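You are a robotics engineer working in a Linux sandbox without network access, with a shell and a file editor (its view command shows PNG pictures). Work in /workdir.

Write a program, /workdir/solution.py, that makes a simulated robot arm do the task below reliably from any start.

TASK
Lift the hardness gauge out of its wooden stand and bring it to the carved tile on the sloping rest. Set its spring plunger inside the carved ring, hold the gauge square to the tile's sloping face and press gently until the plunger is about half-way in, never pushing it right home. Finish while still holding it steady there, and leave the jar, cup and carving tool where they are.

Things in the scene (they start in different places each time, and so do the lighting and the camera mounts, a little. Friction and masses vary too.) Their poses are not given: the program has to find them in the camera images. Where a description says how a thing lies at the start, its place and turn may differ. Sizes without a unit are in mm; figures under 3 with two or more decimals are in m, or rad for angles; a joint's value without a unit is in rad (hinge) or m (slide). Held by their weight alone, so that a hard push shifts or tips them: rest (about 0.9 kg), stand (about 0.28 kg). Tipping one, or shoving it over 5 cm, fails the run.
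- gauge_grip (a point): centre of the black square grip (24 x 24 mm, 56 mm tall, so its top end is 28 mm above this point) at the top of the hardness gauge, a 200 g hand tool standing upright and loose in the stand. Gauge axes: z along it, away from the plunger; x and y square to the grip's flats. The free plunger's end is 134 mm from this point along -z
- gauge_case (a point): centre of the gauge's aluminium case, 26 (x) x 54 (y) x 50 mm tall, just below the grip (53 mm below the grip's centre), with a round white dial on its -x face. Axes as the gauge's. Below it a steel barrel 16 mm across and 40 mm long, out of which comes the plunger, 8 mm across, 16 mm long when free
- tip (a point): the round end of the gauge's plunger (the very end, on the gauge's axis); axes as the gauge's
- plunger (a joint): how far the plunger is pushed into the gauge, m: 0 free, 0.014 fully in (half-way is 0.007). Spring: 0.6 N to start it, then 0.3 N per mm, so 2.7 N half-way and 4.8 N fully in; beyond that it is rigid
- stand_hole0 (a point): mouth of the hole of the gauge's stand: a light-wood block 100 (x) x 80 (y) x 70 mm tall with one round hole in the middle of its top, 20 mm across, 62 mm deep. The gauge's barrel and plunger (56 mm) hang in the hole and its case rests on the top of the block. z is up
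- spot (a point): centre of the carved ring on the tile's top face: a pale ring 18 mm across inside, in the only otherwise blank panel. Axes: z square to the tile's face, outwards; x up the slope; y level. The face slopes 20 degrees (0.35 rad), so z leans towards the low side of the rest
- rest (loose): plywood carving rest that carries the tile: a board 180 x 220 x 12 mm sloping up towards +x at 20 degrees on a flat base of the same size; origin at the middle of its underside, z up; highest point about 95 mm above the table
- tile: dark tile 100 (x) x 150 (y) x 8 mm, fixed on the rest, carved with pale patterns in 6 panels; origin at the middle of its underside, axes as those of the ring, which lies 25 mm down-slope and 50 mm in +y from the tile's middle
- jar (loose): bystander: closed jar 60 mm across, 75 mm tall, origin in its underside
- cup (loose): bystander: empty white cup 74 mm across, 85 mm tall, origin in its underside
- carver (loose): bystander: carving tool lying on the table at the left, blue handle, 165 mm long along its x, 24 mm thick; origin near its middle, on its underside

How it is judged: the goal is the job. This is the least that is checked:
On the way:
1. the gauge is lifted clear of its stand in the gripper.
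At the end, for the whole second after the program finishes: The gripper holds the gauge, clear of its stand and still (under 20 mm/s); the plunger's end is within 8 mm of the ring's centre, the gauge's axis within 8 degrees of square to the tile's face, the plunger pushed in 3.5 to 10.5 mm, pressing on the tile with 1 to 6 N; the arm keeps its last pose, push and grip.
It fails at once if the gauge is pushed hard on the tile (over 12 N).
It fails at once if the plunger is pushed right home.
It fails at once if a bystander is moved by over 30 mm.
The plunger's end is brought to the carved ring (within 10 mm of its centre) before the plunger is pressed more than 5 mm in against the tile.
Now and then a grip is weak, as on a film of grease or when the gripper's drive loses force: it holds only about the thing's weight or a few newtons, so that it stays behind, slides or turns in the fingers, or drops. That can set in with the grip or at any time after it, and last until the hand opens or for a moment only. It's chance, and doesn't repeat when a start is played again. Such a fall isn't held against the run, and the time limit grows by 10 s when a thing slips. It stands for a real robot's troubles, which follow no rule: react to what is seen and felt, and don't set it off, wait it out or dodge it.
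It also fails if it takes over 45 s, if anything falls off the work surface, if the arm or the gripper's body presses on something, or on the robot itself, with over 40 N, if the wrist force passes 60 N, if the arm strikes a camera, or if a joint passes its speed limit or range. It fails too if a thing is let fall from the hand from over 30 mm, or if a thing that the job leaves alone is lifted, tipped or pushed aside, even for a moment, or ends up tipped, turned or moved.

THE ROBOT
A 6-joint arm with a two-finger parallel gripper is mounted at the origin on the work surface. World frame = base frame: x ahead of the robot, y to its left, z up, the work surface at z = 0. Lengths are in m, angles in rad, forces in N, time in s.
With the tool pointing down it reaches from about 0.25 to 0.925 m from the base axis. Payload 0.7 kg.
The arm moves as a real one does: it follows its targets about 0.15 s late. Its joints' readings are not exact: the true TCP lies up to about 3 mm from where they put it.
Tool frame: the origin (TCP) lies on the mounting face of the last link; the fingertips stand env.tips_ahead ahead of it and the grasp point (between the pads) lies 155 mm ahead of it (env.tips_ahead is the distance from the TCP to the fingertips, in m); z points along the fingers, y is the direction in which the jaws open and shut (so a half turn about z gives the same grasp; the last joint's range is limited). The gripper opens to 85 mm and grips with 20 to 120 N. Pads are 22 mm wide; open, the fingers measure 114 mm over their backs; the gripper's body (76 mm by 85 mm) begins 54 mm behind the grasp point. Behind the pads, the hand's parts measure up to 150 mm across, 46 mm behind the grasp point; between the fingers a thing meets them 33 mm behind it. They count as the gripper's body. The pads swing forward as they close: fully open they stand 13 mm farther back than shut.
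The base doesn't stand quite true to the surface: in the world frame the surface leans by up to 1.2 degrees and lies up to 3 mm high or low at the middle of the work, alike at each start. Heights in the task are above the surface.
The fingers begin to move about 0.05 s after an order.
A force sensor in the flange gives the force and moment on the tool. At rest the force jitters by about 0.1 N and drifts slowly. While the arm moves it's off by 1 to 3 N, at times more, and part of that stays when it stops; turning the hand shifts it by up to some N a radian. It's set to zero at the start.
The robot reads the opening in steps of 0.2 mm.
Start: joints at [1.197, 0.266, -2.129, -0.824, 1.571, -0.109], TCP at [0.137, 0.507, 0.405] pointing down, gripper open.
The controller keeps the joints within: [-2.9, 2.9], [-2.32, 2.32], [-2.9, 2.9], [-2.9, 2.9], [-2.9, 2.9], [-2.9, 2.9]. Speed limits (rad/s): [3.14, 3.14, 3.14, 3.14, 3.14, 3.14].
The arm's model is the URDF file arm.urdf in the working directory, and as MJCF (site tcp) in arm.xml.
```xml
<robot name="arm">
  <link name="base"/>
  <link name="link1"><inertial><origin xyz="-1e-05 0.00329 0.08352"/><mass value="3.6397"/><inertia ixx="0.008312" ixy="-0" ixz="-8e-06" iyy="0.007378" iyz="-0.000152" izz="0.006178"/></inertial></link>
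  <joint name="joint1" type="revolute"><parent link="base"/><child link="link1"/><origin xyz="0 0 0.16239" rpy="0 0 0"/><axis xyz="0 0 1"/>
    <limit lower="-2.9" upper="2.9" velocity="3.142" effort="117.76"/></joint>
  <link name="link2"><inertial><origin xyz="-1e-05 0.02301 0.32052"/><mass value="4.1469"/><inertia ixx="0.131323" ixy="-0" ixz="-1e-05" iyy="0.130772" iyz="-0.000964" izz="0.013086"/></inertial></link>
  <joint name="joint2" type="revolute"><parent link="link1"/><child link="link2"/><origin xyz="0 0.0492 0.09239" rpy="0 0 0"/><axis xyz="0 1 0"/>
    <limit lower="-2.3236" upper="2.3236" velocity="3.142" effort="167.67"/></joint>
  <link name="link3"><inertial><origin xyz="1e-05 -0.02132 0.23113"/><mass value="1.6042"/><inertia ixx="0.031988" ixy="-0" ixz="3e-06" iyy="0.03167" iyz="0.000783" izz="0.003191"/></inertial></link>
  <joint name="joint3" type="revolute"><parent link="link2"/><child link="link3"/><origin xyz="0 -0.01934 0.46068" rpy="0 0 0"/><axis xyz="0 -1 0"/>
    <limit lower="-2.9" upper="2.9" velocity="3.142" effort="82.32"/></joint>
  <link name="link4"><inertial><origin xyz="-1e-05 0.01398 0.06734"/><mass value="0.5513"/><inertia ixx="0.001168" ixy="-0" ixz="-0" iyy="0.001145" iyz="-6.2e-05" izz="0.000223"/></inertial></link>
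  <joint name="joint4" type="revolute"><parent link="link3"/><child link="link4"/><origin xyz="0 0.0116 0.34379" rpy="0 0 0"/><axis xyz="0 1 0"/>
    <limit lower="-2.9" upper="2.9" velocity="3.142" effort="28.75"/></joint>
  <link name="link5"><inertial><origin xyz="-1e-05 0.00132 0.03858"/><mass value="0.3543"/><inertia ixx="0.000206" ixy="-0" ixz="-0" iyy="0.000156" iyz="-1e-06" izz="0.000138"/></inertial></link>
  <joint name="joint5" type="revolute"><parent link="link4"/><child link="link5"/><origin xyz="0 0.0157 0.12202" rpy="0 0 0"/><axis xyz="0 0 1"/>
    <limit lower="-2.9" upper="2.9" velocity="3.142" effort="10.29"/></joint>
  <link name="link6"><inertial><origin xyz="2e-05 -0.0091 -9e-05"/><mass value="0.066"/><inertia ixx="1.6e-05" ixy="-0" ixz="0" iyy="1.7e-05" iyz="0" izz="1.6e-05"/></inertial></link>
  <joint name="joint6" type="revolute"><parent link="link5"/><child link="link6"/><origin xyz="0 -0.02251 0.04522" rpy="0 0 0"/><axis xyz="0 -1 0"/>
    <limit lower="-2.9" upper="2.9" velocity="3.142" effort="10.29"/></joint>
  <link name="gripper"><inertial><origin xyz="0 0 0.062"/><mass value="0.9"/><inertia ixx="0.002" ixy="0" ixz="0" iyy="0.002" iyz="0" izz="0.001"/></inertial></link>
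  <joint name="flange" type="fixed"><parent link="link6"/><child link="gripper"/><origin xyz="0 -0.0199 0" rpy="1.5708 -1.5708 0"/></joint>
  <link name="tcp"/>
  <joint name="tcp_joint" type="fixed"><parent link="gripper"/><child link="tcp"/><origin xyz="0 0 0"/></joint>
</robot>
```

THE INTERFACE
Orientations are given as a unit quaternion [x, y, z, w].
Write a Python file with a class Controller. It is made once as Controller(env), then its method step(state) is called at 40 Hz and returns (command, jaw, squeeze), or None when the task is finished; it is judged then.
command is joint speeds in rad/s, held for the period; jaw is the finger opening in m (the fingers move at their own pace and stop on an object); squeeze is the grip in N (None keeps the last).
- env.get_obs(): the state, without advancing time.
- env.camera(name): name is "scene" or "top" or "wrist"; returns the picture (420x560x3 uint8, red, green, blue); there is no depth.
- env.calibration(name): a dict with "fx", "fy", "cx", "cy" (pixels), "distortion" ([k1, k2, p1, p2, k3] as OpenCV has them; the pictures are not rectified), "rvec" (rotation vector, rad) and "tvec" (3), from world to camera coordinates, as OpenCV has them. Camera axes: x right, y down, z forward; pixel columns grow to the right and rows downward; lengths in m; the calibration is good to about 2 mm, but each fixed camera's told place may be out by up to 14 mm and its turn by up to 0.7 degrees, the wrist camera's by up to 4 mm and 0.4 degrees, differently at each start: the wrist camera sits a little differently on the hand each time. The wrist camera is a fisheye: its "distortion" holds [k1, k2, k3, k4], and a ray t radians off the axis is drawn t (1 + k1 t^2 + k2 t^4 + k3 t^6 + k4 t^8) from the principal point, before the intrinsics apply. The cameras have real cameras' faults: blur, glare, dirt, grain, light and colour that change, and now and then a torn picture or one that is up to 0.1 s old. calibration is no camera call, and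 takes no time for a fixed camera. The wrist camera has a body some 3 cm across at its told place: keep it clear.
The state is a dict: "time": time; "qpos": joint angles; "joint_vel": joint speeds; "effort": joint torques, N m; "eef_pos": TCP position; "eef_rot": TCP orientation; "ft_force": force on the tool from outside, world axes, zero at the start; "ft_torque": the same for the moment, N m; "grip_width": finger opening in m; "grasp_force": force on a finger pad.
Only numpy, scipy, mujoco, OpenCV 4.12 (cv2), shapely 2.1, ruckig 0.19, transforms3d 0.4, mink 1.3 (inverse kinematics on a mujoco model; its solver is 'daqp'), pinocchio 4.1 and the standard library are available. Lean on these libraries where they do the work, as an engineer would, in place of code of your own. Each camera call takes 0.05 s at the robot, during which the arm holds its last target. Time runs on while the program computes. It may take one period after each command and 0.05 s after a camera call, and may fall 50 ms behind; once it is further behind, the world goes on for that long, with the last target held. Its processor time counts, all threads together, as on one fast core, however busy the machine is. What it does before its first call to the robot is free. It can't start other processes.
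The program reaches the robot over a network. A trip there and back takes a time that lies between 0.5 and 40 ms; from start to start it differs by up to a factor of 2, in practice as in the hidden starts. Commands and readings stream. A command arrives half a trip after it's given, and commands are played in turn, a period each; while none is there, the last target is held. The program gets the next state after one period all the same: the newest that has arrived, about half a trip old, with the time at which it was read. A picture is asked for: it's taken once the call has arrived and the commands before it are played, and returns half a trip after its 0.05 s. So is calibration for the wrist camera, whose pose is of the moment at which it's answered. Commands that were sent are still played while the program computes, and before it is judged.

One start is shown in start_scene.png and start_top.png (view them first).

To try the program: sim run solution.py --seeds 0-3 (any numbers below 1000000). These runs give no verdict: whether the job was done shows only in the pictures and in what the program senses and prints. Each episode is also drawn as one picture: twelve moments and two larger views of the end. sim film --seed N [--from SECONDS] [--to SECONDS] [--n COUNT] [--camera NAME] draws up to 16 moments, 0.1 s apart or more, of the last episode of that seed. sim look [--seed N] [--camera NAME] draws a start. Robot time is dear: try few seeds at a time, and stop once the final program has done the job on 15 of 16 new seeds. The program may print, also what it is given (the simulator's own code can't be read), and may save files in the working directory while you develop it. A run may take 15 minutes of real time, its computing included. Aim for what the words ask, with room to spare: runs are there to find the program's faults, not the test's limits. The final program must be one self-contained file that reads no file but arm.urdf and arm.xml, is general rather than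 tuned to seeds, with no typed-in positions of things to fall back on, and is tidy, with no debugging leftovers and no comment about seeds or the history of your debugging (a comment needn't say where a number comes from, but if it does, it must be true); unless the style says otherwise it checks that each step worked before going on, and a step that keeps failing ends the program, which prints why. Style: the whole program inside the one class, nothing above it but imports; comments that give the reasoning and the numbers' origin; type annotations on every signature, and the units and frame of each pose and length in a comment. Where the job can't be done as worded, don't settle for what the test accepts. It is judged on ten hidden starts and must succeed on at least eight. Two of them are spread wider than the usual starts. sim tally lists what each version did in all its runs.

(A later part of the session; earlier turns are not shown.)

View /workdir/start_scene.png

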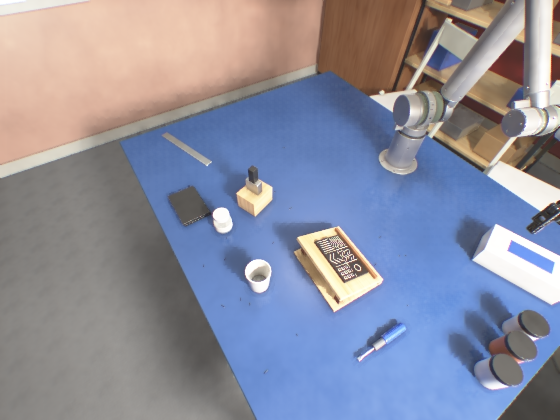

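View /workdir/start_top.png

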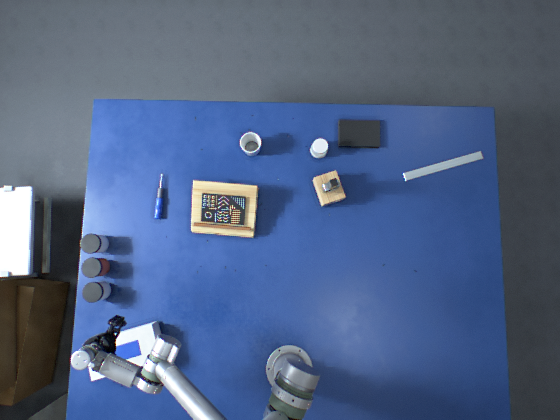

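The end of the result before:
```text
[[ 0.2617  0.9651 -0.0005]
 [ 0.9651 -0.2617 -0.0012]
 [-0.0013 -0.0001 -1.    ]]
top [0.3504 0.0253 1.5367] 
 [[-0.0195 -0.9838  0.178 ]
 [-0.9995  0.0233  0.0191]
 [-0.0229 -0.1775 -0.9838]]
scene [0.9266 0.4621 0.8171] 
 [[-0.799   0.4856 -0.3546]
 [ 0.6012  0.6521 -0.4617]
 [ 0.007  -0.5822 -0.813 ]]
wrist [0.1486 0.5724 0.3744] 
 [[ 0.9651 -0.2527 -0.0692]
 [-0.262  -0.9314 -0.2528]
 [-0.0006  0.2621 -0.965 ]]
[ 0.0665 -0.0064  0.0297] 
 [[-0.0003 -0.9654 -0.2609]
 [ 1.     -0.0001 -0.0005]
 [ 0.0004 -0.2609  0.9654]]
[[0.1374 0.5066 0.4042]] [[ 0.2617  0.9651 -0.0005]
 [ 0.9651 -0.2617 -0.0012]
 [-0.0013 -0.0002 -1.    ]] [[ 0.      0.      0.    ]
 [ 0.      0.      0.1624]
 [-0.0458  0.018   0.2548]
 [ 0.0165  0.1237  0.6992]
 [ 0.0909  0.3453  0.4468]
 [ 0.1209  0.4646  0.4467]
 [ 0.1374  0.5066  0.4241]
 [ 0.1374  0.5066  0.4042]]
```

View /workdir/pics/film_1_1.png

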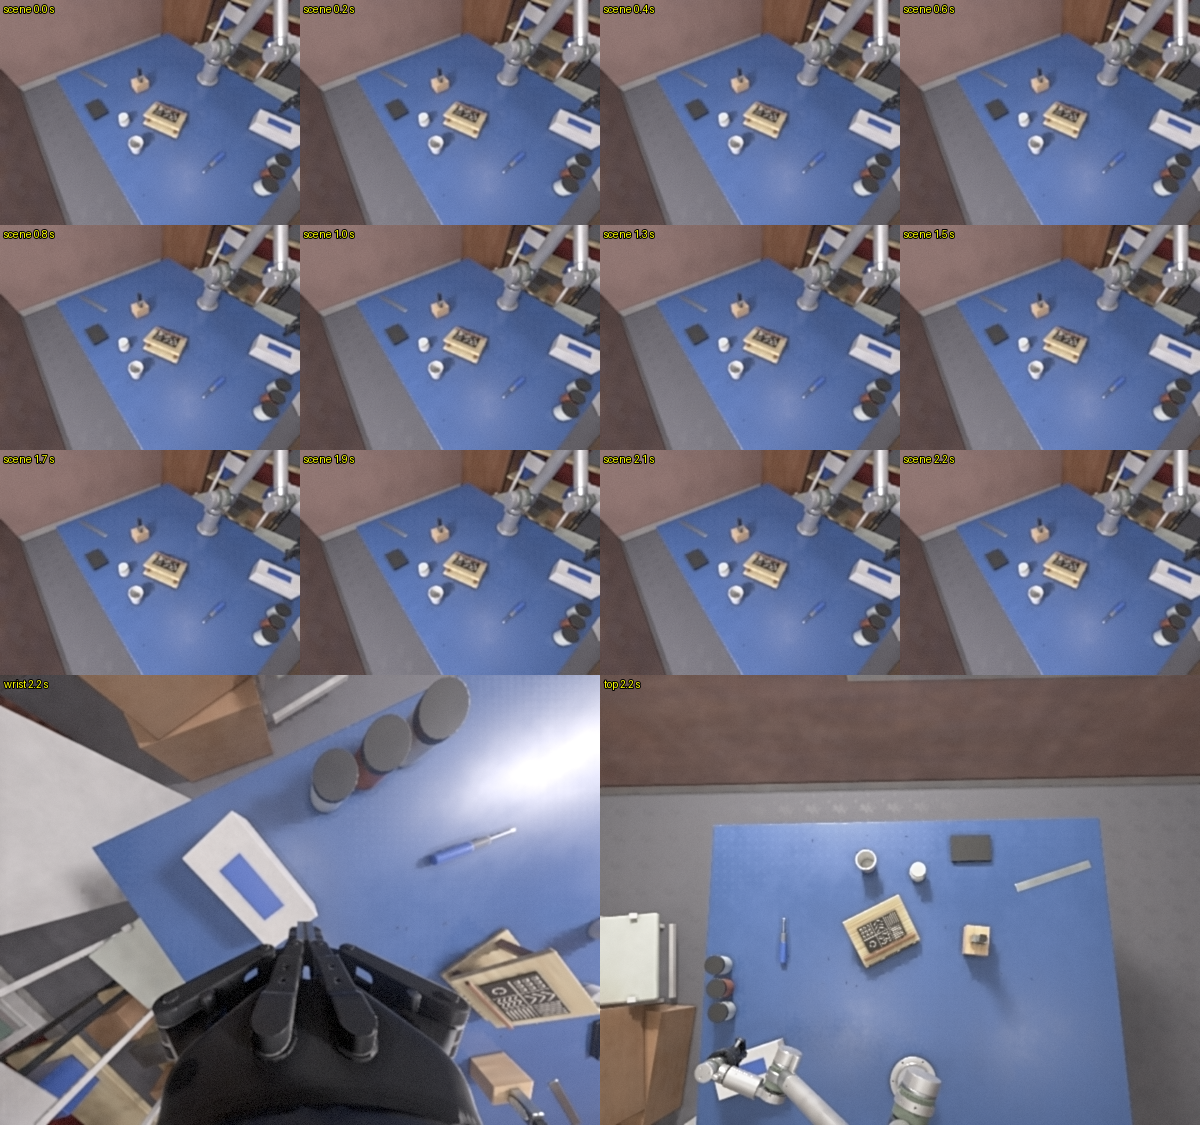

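```bash
cd /workdir; for s in $(seq 7 24); do sim look --seed $s --camera top >/dev/null; done; ls pics | tr '\n' ' '; cat > dev/b.py <<'E'
import pickle,numpy as np,cv2
d=pickle.load(open('data/p0.pkl','rb'));k=d['top'][1]
K=np.array([[k['fx'],0,k['cx']],[0,k['fy'],k['cy']],[0,0,1]])
xs=np.arange(0.95,0.15,-0.003);ys=np.arange(0.6,-0.6,-0.003)
X,Y=np.meshgrid(xs,ys,indexing='ij');P=np.stack([X,Y,X*0+0.06],-1).reshape(-1,3)
uv=cv2.projectPoints(P,k['rvec'],k['tvec'],K,k['distortion'])[0].reshape(*X.shape,2).astype(np.float32)
o=[];o2=[]
for i in list(range(1,7))+list(range(8,26)):
    im=cv2.imread(f'pics/look_{i}.png');r=cv2.remap(im,uv,None,cv2.INTER_LINEAR);o.append(r)
    f=cv2.GaussianBlur(r.astype(np.float32),(0,0),1)
    w=(f[...,2]-f[...,0])/(f[...,2]+f[...,0]+20)
    o2.append(cv2.cvtColor(np.clip(w*800+60,0,255).astype(np.uint8),cv2.COLOR_GRAY2BGR))
for n,a in (('m',o),('m2',o2)): cv2.imwrite(n+'.png',np.vstack([np.hstack(a[i:i+4]) for i in range(0,24,4)]))
E
python dev/b.py
```

View /workdir/m.png

View /workdir/m2.png

```text
film_1_1.png look_1.png look_10.png look_11.png look_12.png look_13.png look_14.png look_15.png look_16.png look_17.png look_18.png look_19.png look_2.png look_20.png look_21.png look_22.png look_23.png look_24.png look_25.png look_3.png look_4.png look_5.png look_6.png look_7.png look_8.png look_9.png
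```

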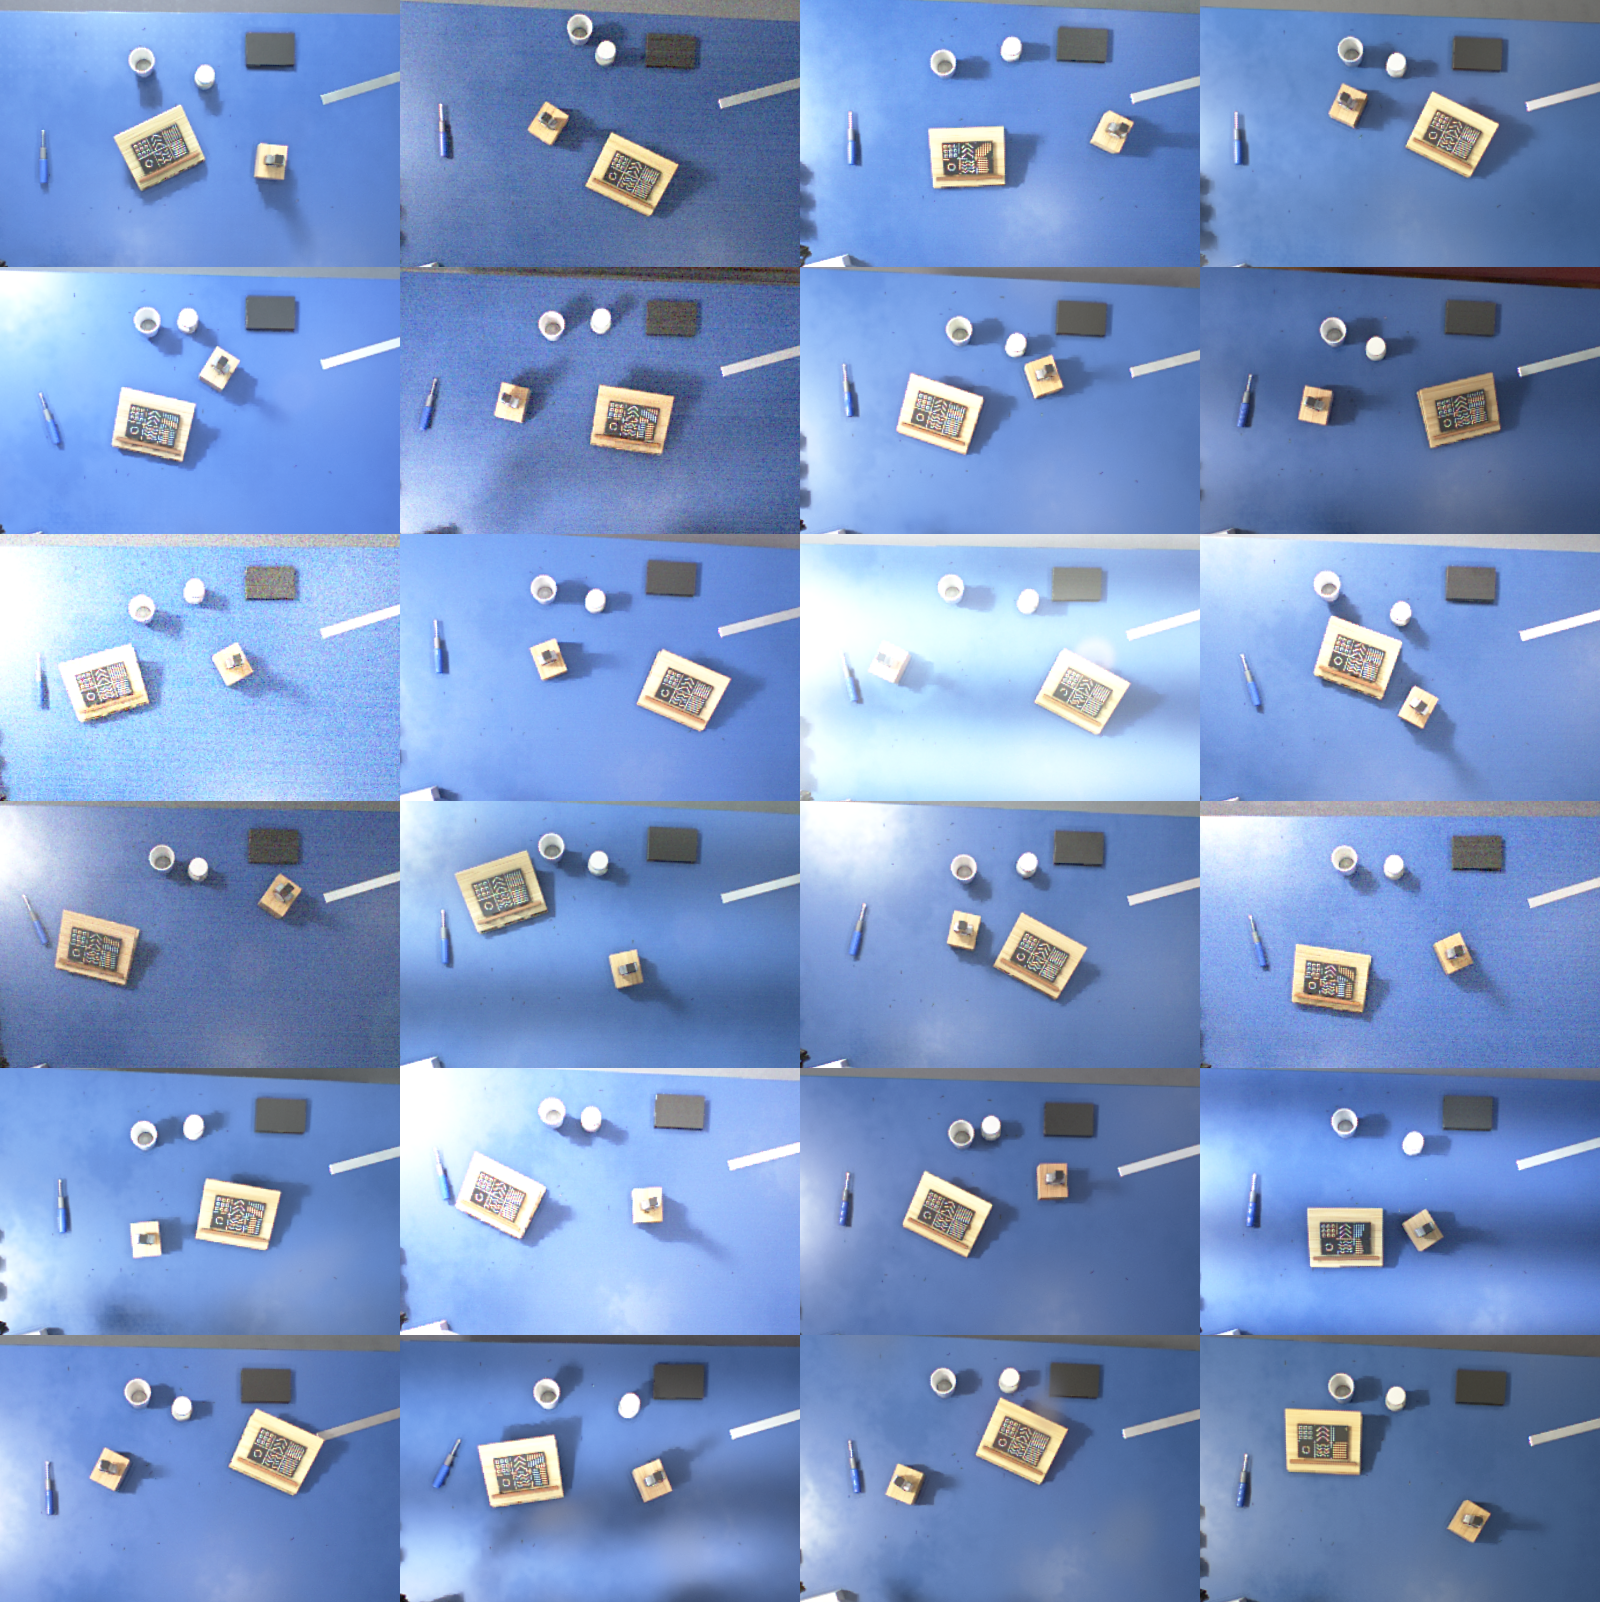

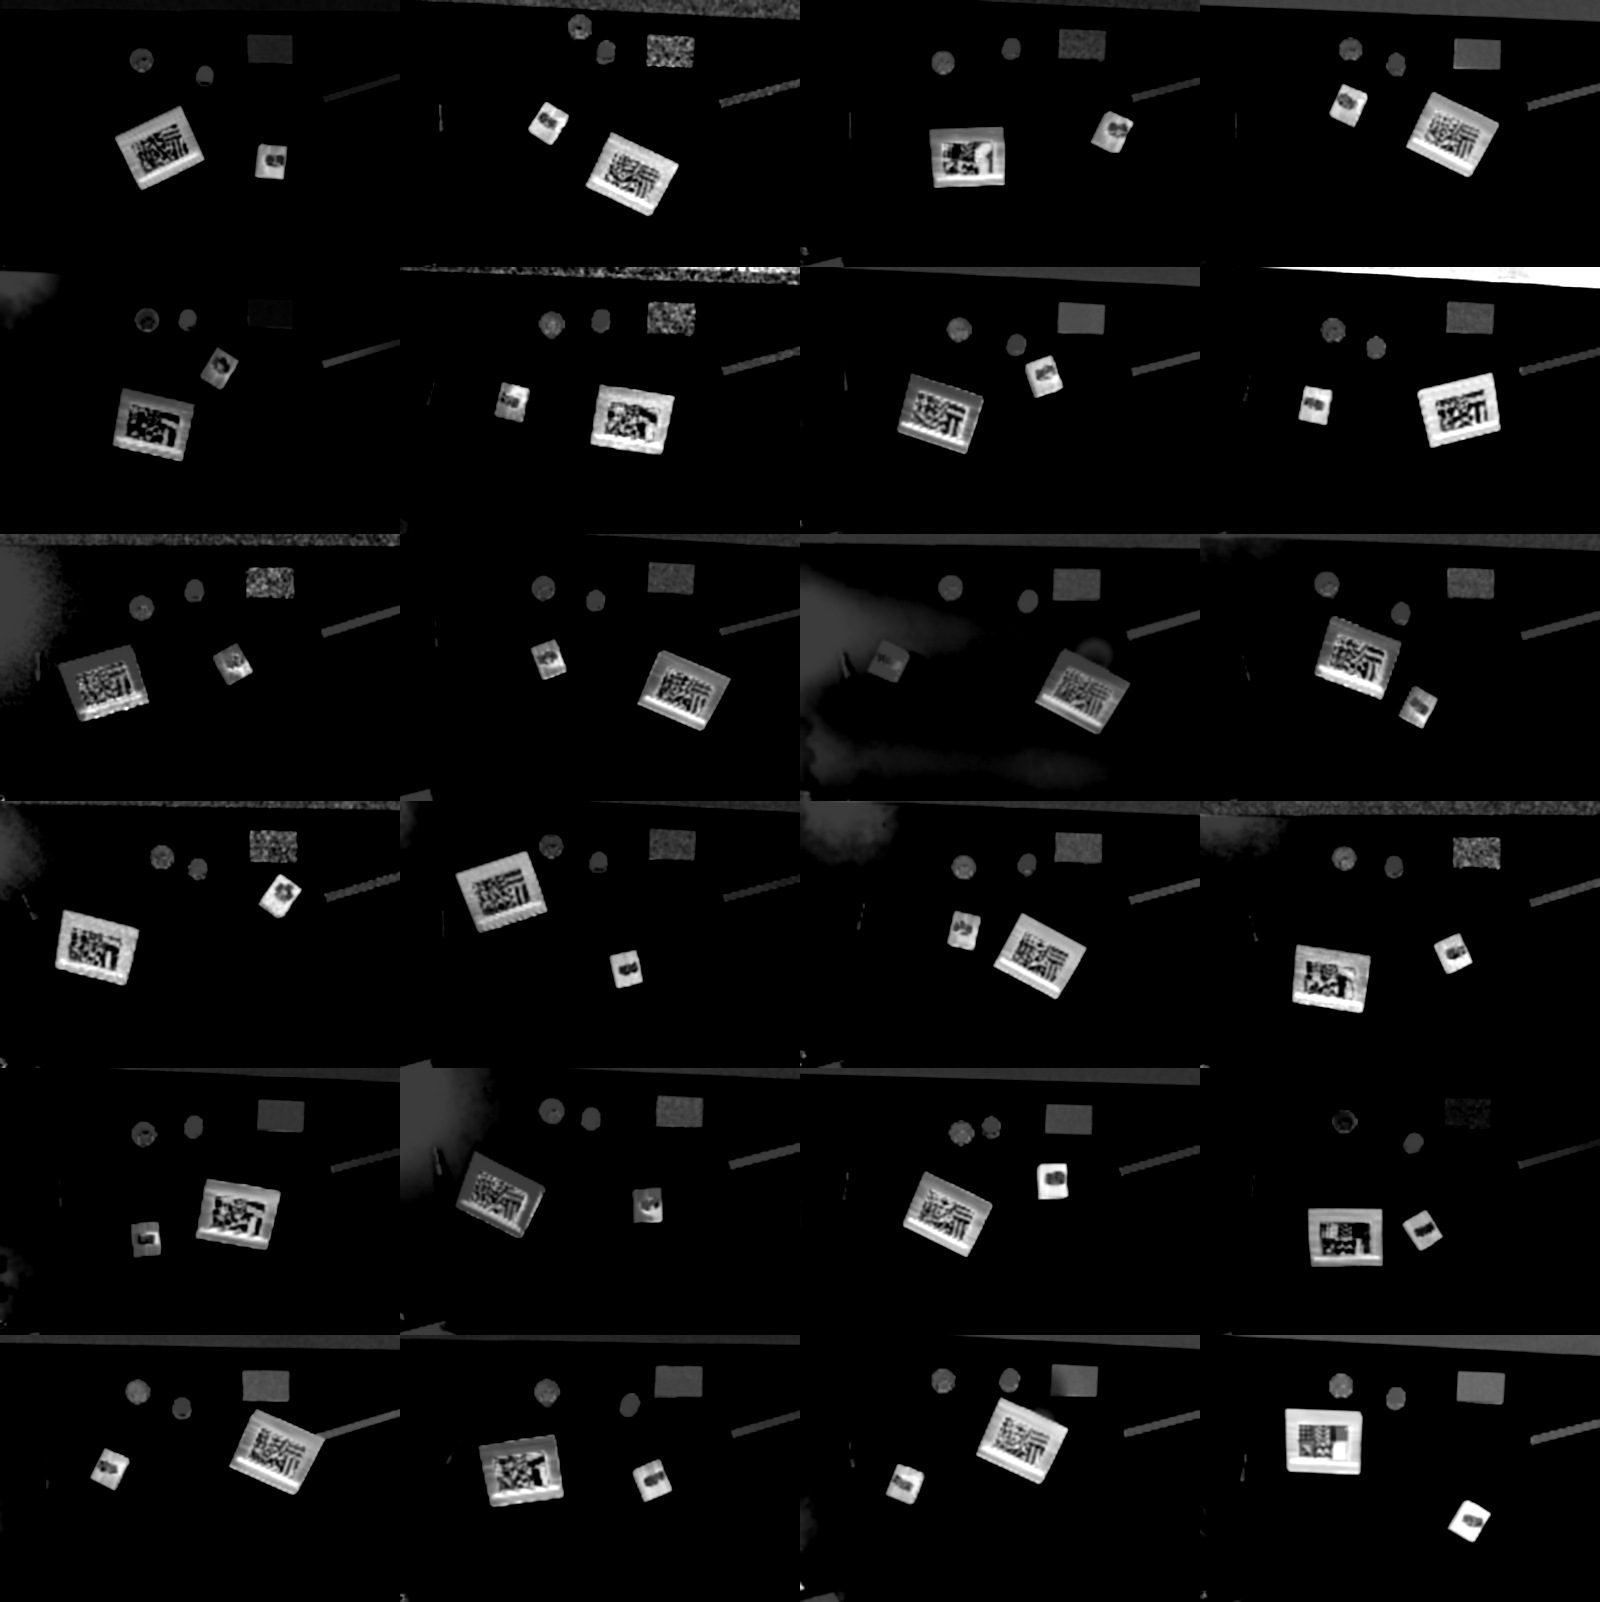

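```bash
cd /workdir; cat > dev/p1.py <<'E'
import numpy as np, pickle, time, cv2, mujoco, mink, ruckig, os
from scipy.spatial.transform import Rotation as Rot
def pose(R,p):
    T=np.eye(4);T[:3,:3]=R;T[:3,3]=p;return T
def down(yaw): return Rot.from_euler('ZX',[yaw,np.pi]).as_matrix()
class Controller:
    def __init__(s, env):
        s.env=env
        s.m=mujoco.MjModel.from_xml_path('/workdir/arm.xml'); s.cfg=mink.Configuration(s.m)
        s.task=mink.FrameTask('tcp','site',1.0,1.0,lm_damping=1e-6)
        s.st=env.get_obs(); s.q=s.st['qpos'].copy(); s.jaw=0.085; s.sq=None; s.g=s.run(); s.log=[]; s.shots=[]
    def ik(s,T):
        s.cfg.update(s.q); s.task.set_target(mink.SE3.from_matrix(T))
        for i in range(60):
            v=mink.solve_ik(s.cfg,[s.task],1.0,'daqp',damping=1e-6)
            s.cfg.integrate_inplace(v*min(1,0.4/(abs(v).max()+1e-12)),1.0)
            if abs(v).max()<1e-5: break
        return s.cfg.q.copy()
    def movej(s,q):
        o=ruckig.Ruckig(6);i=ruckig.InputParameter(6);i.current_position=s.q;i.target_position=q
        i.max_velocity=[1.3]*5+[2.4];i.max_acceleration=[3.]*5+[8.];i.max_jerk=[20.]*5+[60.];i.synchronization=ruckig.Synchronization.Phase
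        t=ruckig.Trajectory(6);o.calculate(i,t)
        for k in range(1,int(t.duration/.025)+2): yield np.array(t.at_time(min(k*.025,t.duration))[0])
    def wait(s,t):
        for k in range(round(t/.025)): yield s.q
    def shot(s,tag,c='wrist'):
        im=s.env.camera(c);k=s.env.calibration(c);s.shots.append((tag,c,im,k,s.env.get_obs()));return im,k
    def run(s):
        im,k=s.shot('top','top');s.shot('scene','scene');s.shot('start')
        K=np.array([[k['fx'],0,k['cx']],[0,k['fy'],k['cy']],[0,0,1]])
        xs=np.arange(0.25,0.8,0.003);ys=np.arange(-.45,.45,0.003)
        X,Y=np.meshgrid(xs,ys,indexing='ij');P=np.stack([X,Y,X*0+0.06],-1).reshape(-1,3)
        uv=cv2.projectPoints(P,k['rvec'],k['tvec'],K,k['distortion'])[0].reshape(*X.shape,2).astype(np.float32)
        f=cv2.GaussianBlur(cv2.remap(im,uv,None,1).astype(np.float32),(0,0),1)
        w=((f[...,0]-f[...,2])/(f[...,2]+f[...,0]+20)>-0.03).astype(np.uint8)
        cs=cv2.findContours(w,cv2.RETR_EXTERNAL,1)[0];cs=sorted(cs,key=lambda c:-cv2.contourArea(c))
        out=[]
        for c in cs:
            mk=np.zeros_like(w);cv2.drawContours(mk,[c],0,1,-1)
            if mk.sum()<500 or (f[...,0]-f[...,2])[mk>0].mean()<8: continue
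            b=cv2.boxPoints(cv2.minAreaRect(c));b=np.c_[.25+b[:,1]*.003,-.45+b[:,0]*.003]
            e=b[1]-b[0];a=(np.arctan2(e[1],e[0])+np.pi/4)%(np.pi/2)-np.pi/4
            out.append((b.mean(0),a))
        print(out)
        (r,ry),(g,gy)=out[:2]
        yield from s.movej(s.ik(pose(down(0),[.5,0,.5])));yield from s.wait(.5);s.shot('over')
        Rt=Rot.from_euler('ZY',[ry,-.349]).as_matrix();ring=np.r_[r,.065]+Rt@[-.025,.05,0]
        for a in (0,-1.3,1.3):
            yield from s.movej(s.ik(pose(Rt@down(a),ring+Rt[:,2]*.27)));yield from s.wait(.6);s.shot('tile')
        yield from s.movej(s.ik(pose(down(ry),np.r_[r,.42])));
        for a,dx,z in ((0,0,.40),(0,-.06,.38),(1.57,0,.38),(-1.57,0,.38),(0,0,.36)):
            R=down(gy+a)
            yield from s.movej(s.ik(pose(R,np.r_[g,z]+R[:,0]*dx)));yield from s.wait(.6);s.shot('gauge')
        n=len([f for f in os.listdir('/workdir/data') if f.startswith('p1')])
        pickle.dump((s.shots,s.log,out),open(f'/workdir/data/p1_{n}.pkl','wb'))
    def step(s,st):
        s.st=st; s.log.append((st,s.q))
        q=next(s.g,None)
        if q is None: return None
        v=(q-s.q)/.025;s.q=q
        return v,s.jaw,s.sq
E
sim run dev/p1.py --seeds 1-3
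cat > dev/show.py <<'E'
import pickle,sys,cv2,numpy as np
sh=pickle.load(open(sys.argv[1],'rb'))[0]
im=[s[2][...,::-1] for s in sh if s[1]=='wrist'][1:10]
im+=[im[0]*0]*(9-len(im))
cv2.imwrite(sys.argv[2],np.vstack([np.hstack(im[i:i+3]) for i in (0,3,6)]))
E
python dev/show.py data/p1_0.pkl m.png;python dev/show.py data/p1_1.pkl m2.png
```

View /workdir/m.png

View /workdir/m2.png

```text
seed 1: ran (20.38 s)
  peaks (forces smoothed over 0.04 s; joint_speed as a share of its limit): {'wrist_N': 1.53, 'joint_speed': 0.74}
  printed:
    [(array([0.5061285 , 0.11982232], dtype=float32), np.float32(0.44610566)), (array([ 0.46610114, -0.21193817], dtype=float32), np.float32(-0.09495181))]
seed 2: ran (20.54 s)
  peaks (forces smoothed over 0.04 s; joint_speed as a share of its limit): {'wrist_N': 1.69, 'joint_speed': 0.74}
  printed:
    [(array([ 0.4508643 , -0.12735619], dtype=float32), np.float32(-0.40943712)), (array([0.5984385 , 0.13089228], dtype=float32), np.float32(-0.5191464))]
seed 3: ran (20.65 s)
  peaks (forces smoothed over 0.04 s; joint_speed as a share of its limit): {'wrist_N': 2.0, 'joint_speed': 0.74}
  printed:
    [(array([0.46679956, 0.08285524], dtype=float32), np.float32(0.08490199)), (array([ 0.5621073 , -0.35000318], dtype=float32), np.float32(-0.41012734))]
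seed 1 drawn, picture: /workdir/pics/film_4_1.png
seed 2 drawn, picture: /workdir/pics/film_4_2.png
seed 3 drawn, picture: /workdir/pics/film_4_3.png
3 run
```

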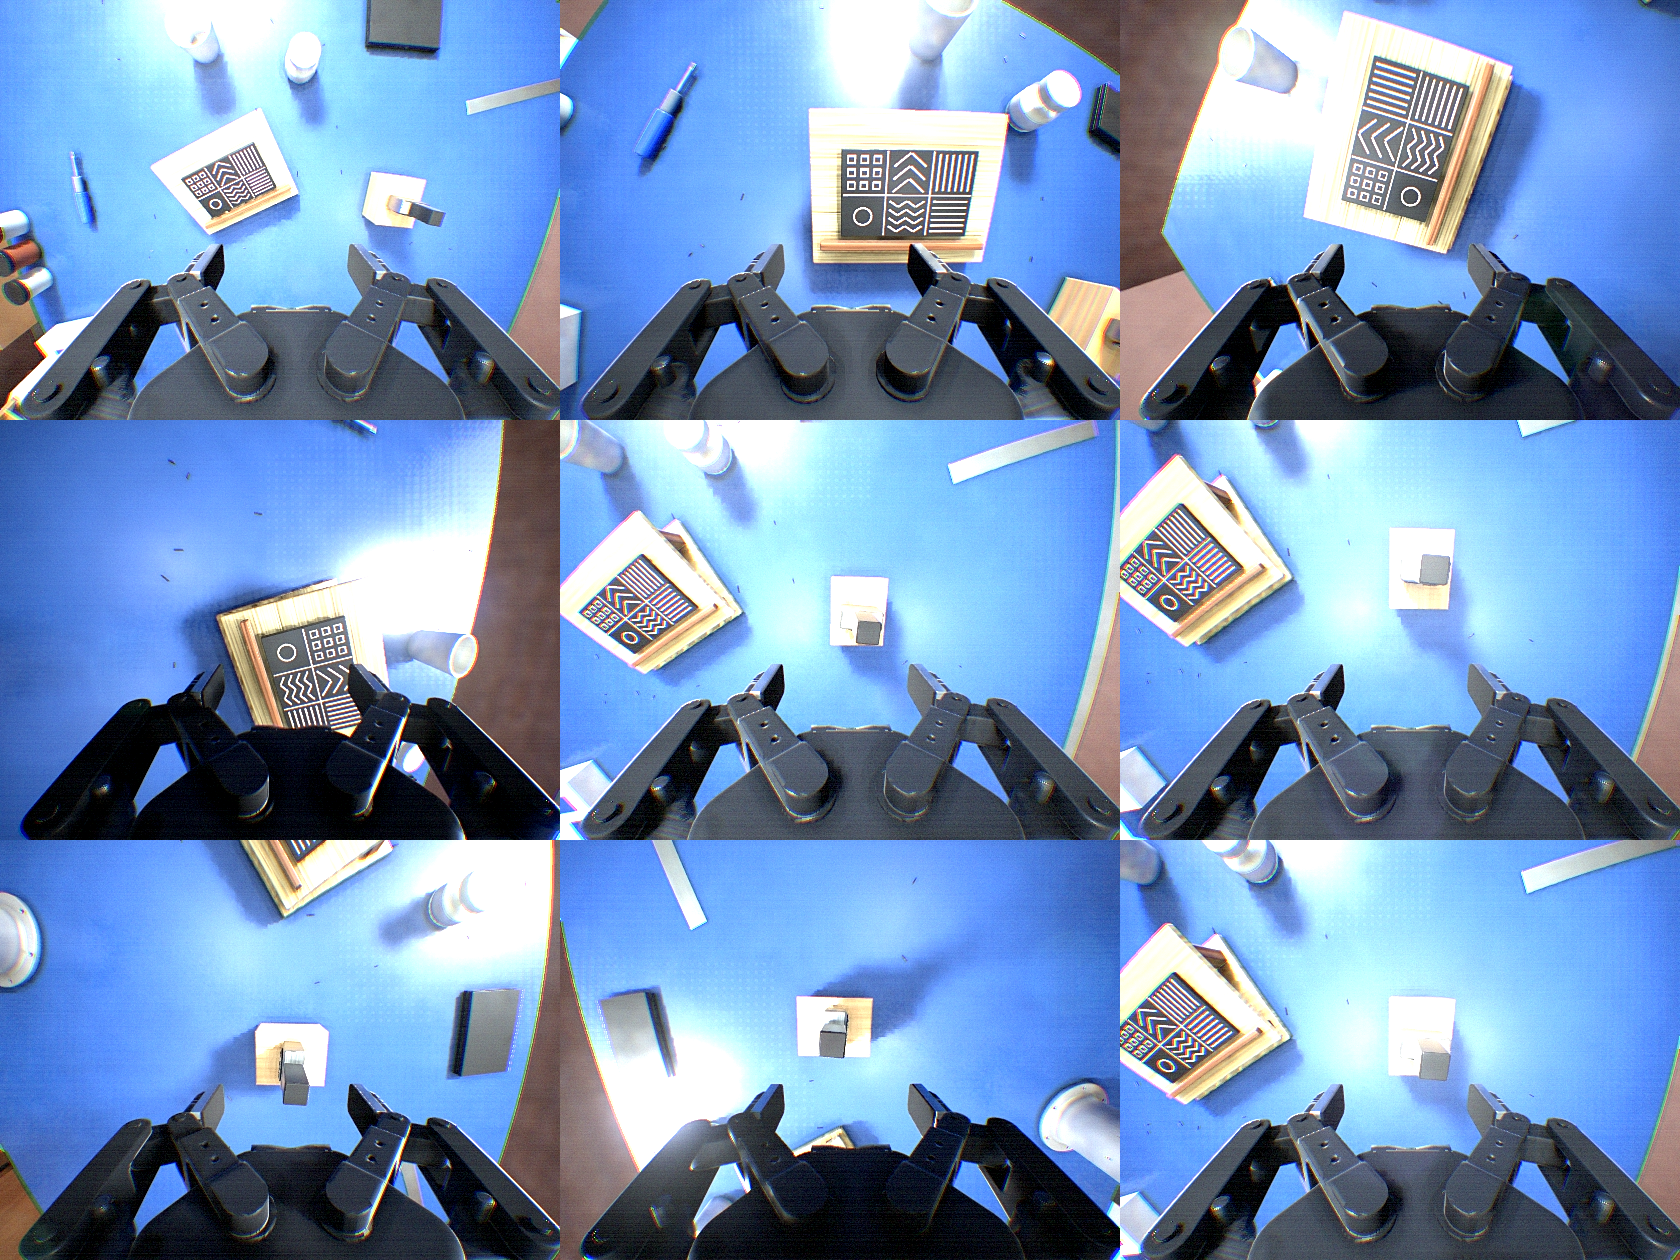

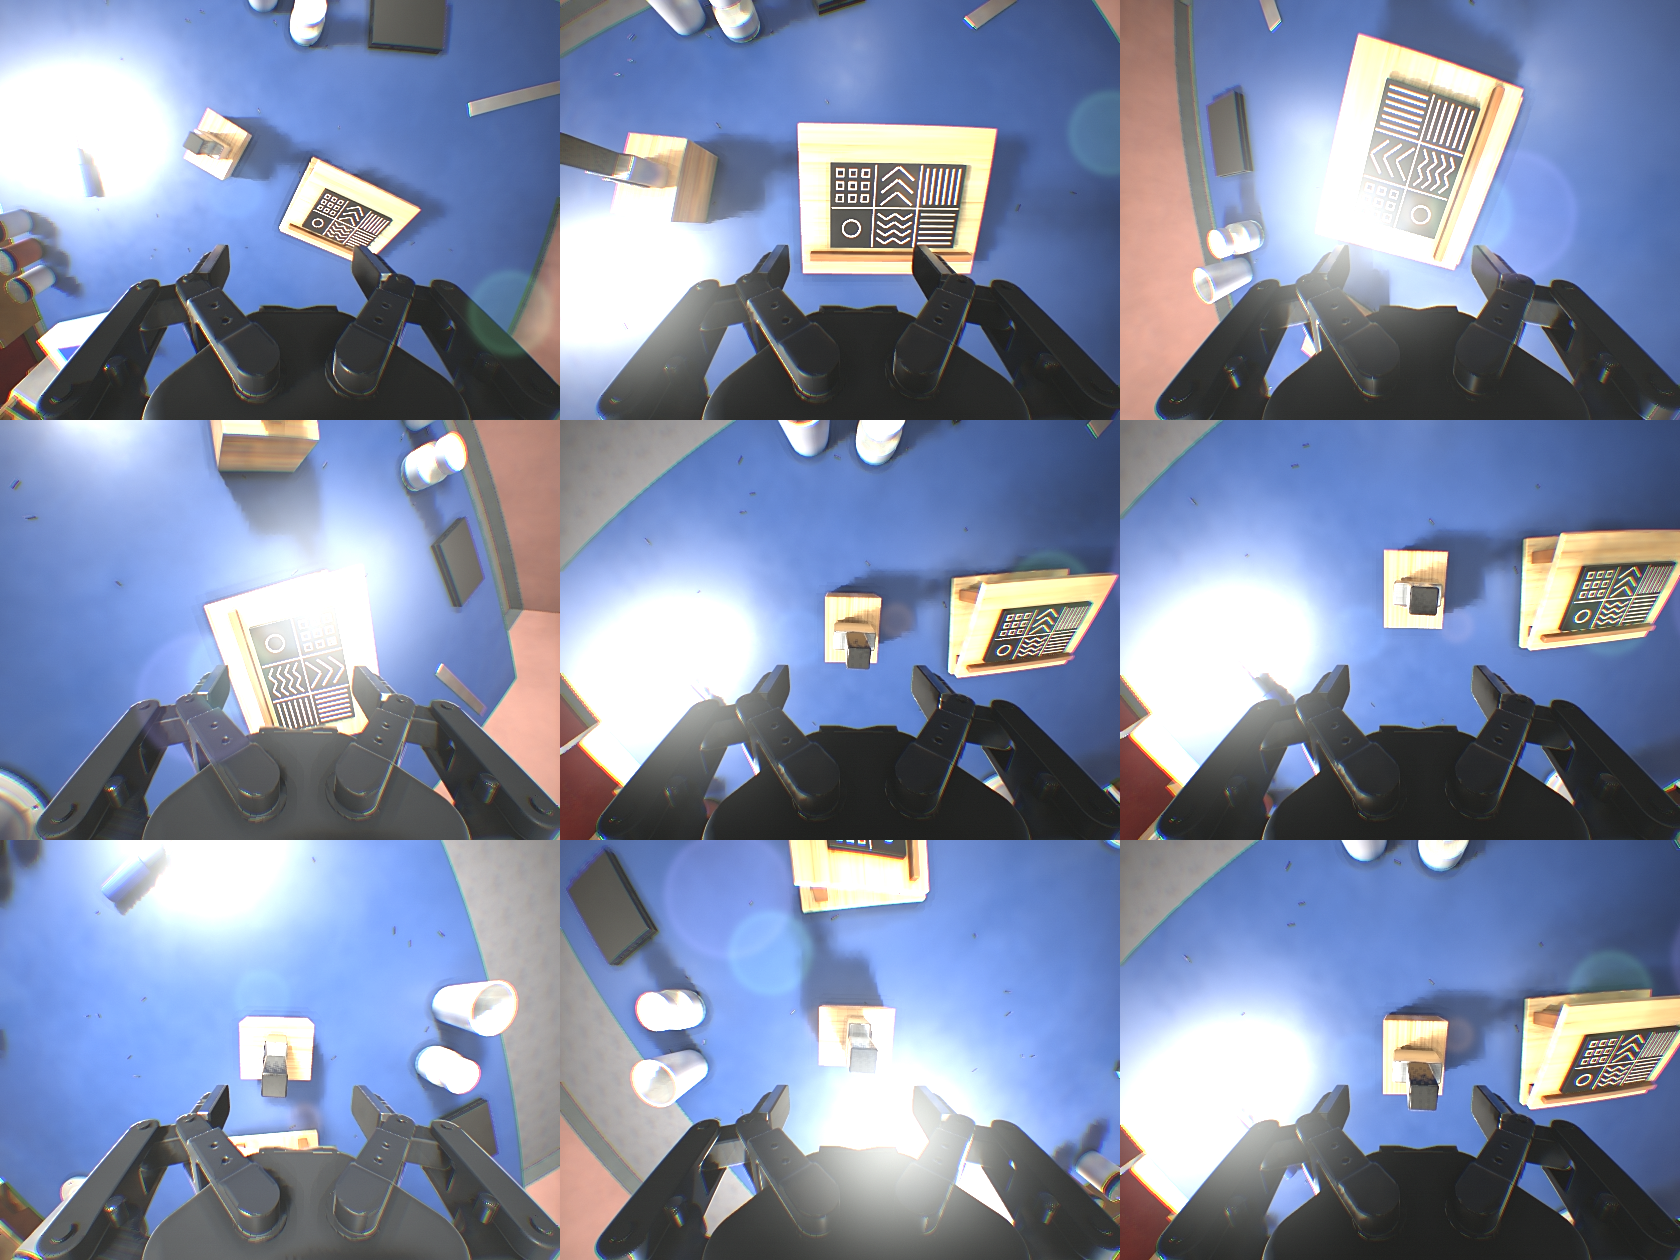

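```bash
cd /workdir; cat > dev/c.py <<'E'
import pickle,sys,cv2,numpy as np
rows=[]
for n in range(3):
    sh=pickle.load(open(f'data/p1_{n}.pkl','rb'))[0]
    rows.append(np.hstack([cv2.resize(s[2][110:280,235:355,::-1],None,fx=3,fy=3,interpolation=cv2.INTER_CUBIC) for s in sh if s[0]=='gauge']))
cv2.imwrite('m.png',np.vstack(rows))
rows=[]
for n in range(3):
    sh=pickle.load(open(f'data/p1_{n}.pkl','rb'))[0]
    rows.append(np.hstack([cv2.resize([s for s in sh if s[0]=='tile'][0][2][110:280,230:450,::-1],None,fx=3,fy=3,interpolation=cv2.INTER_CUBIC),cv2.resize(sh[1][2][...,::-1],(680,510))]))
cv2.imwrite('m2.png',np.vstack(rows))
E
python dev/c.py
```

View /workdir/m.png

View /workdir/m2.png

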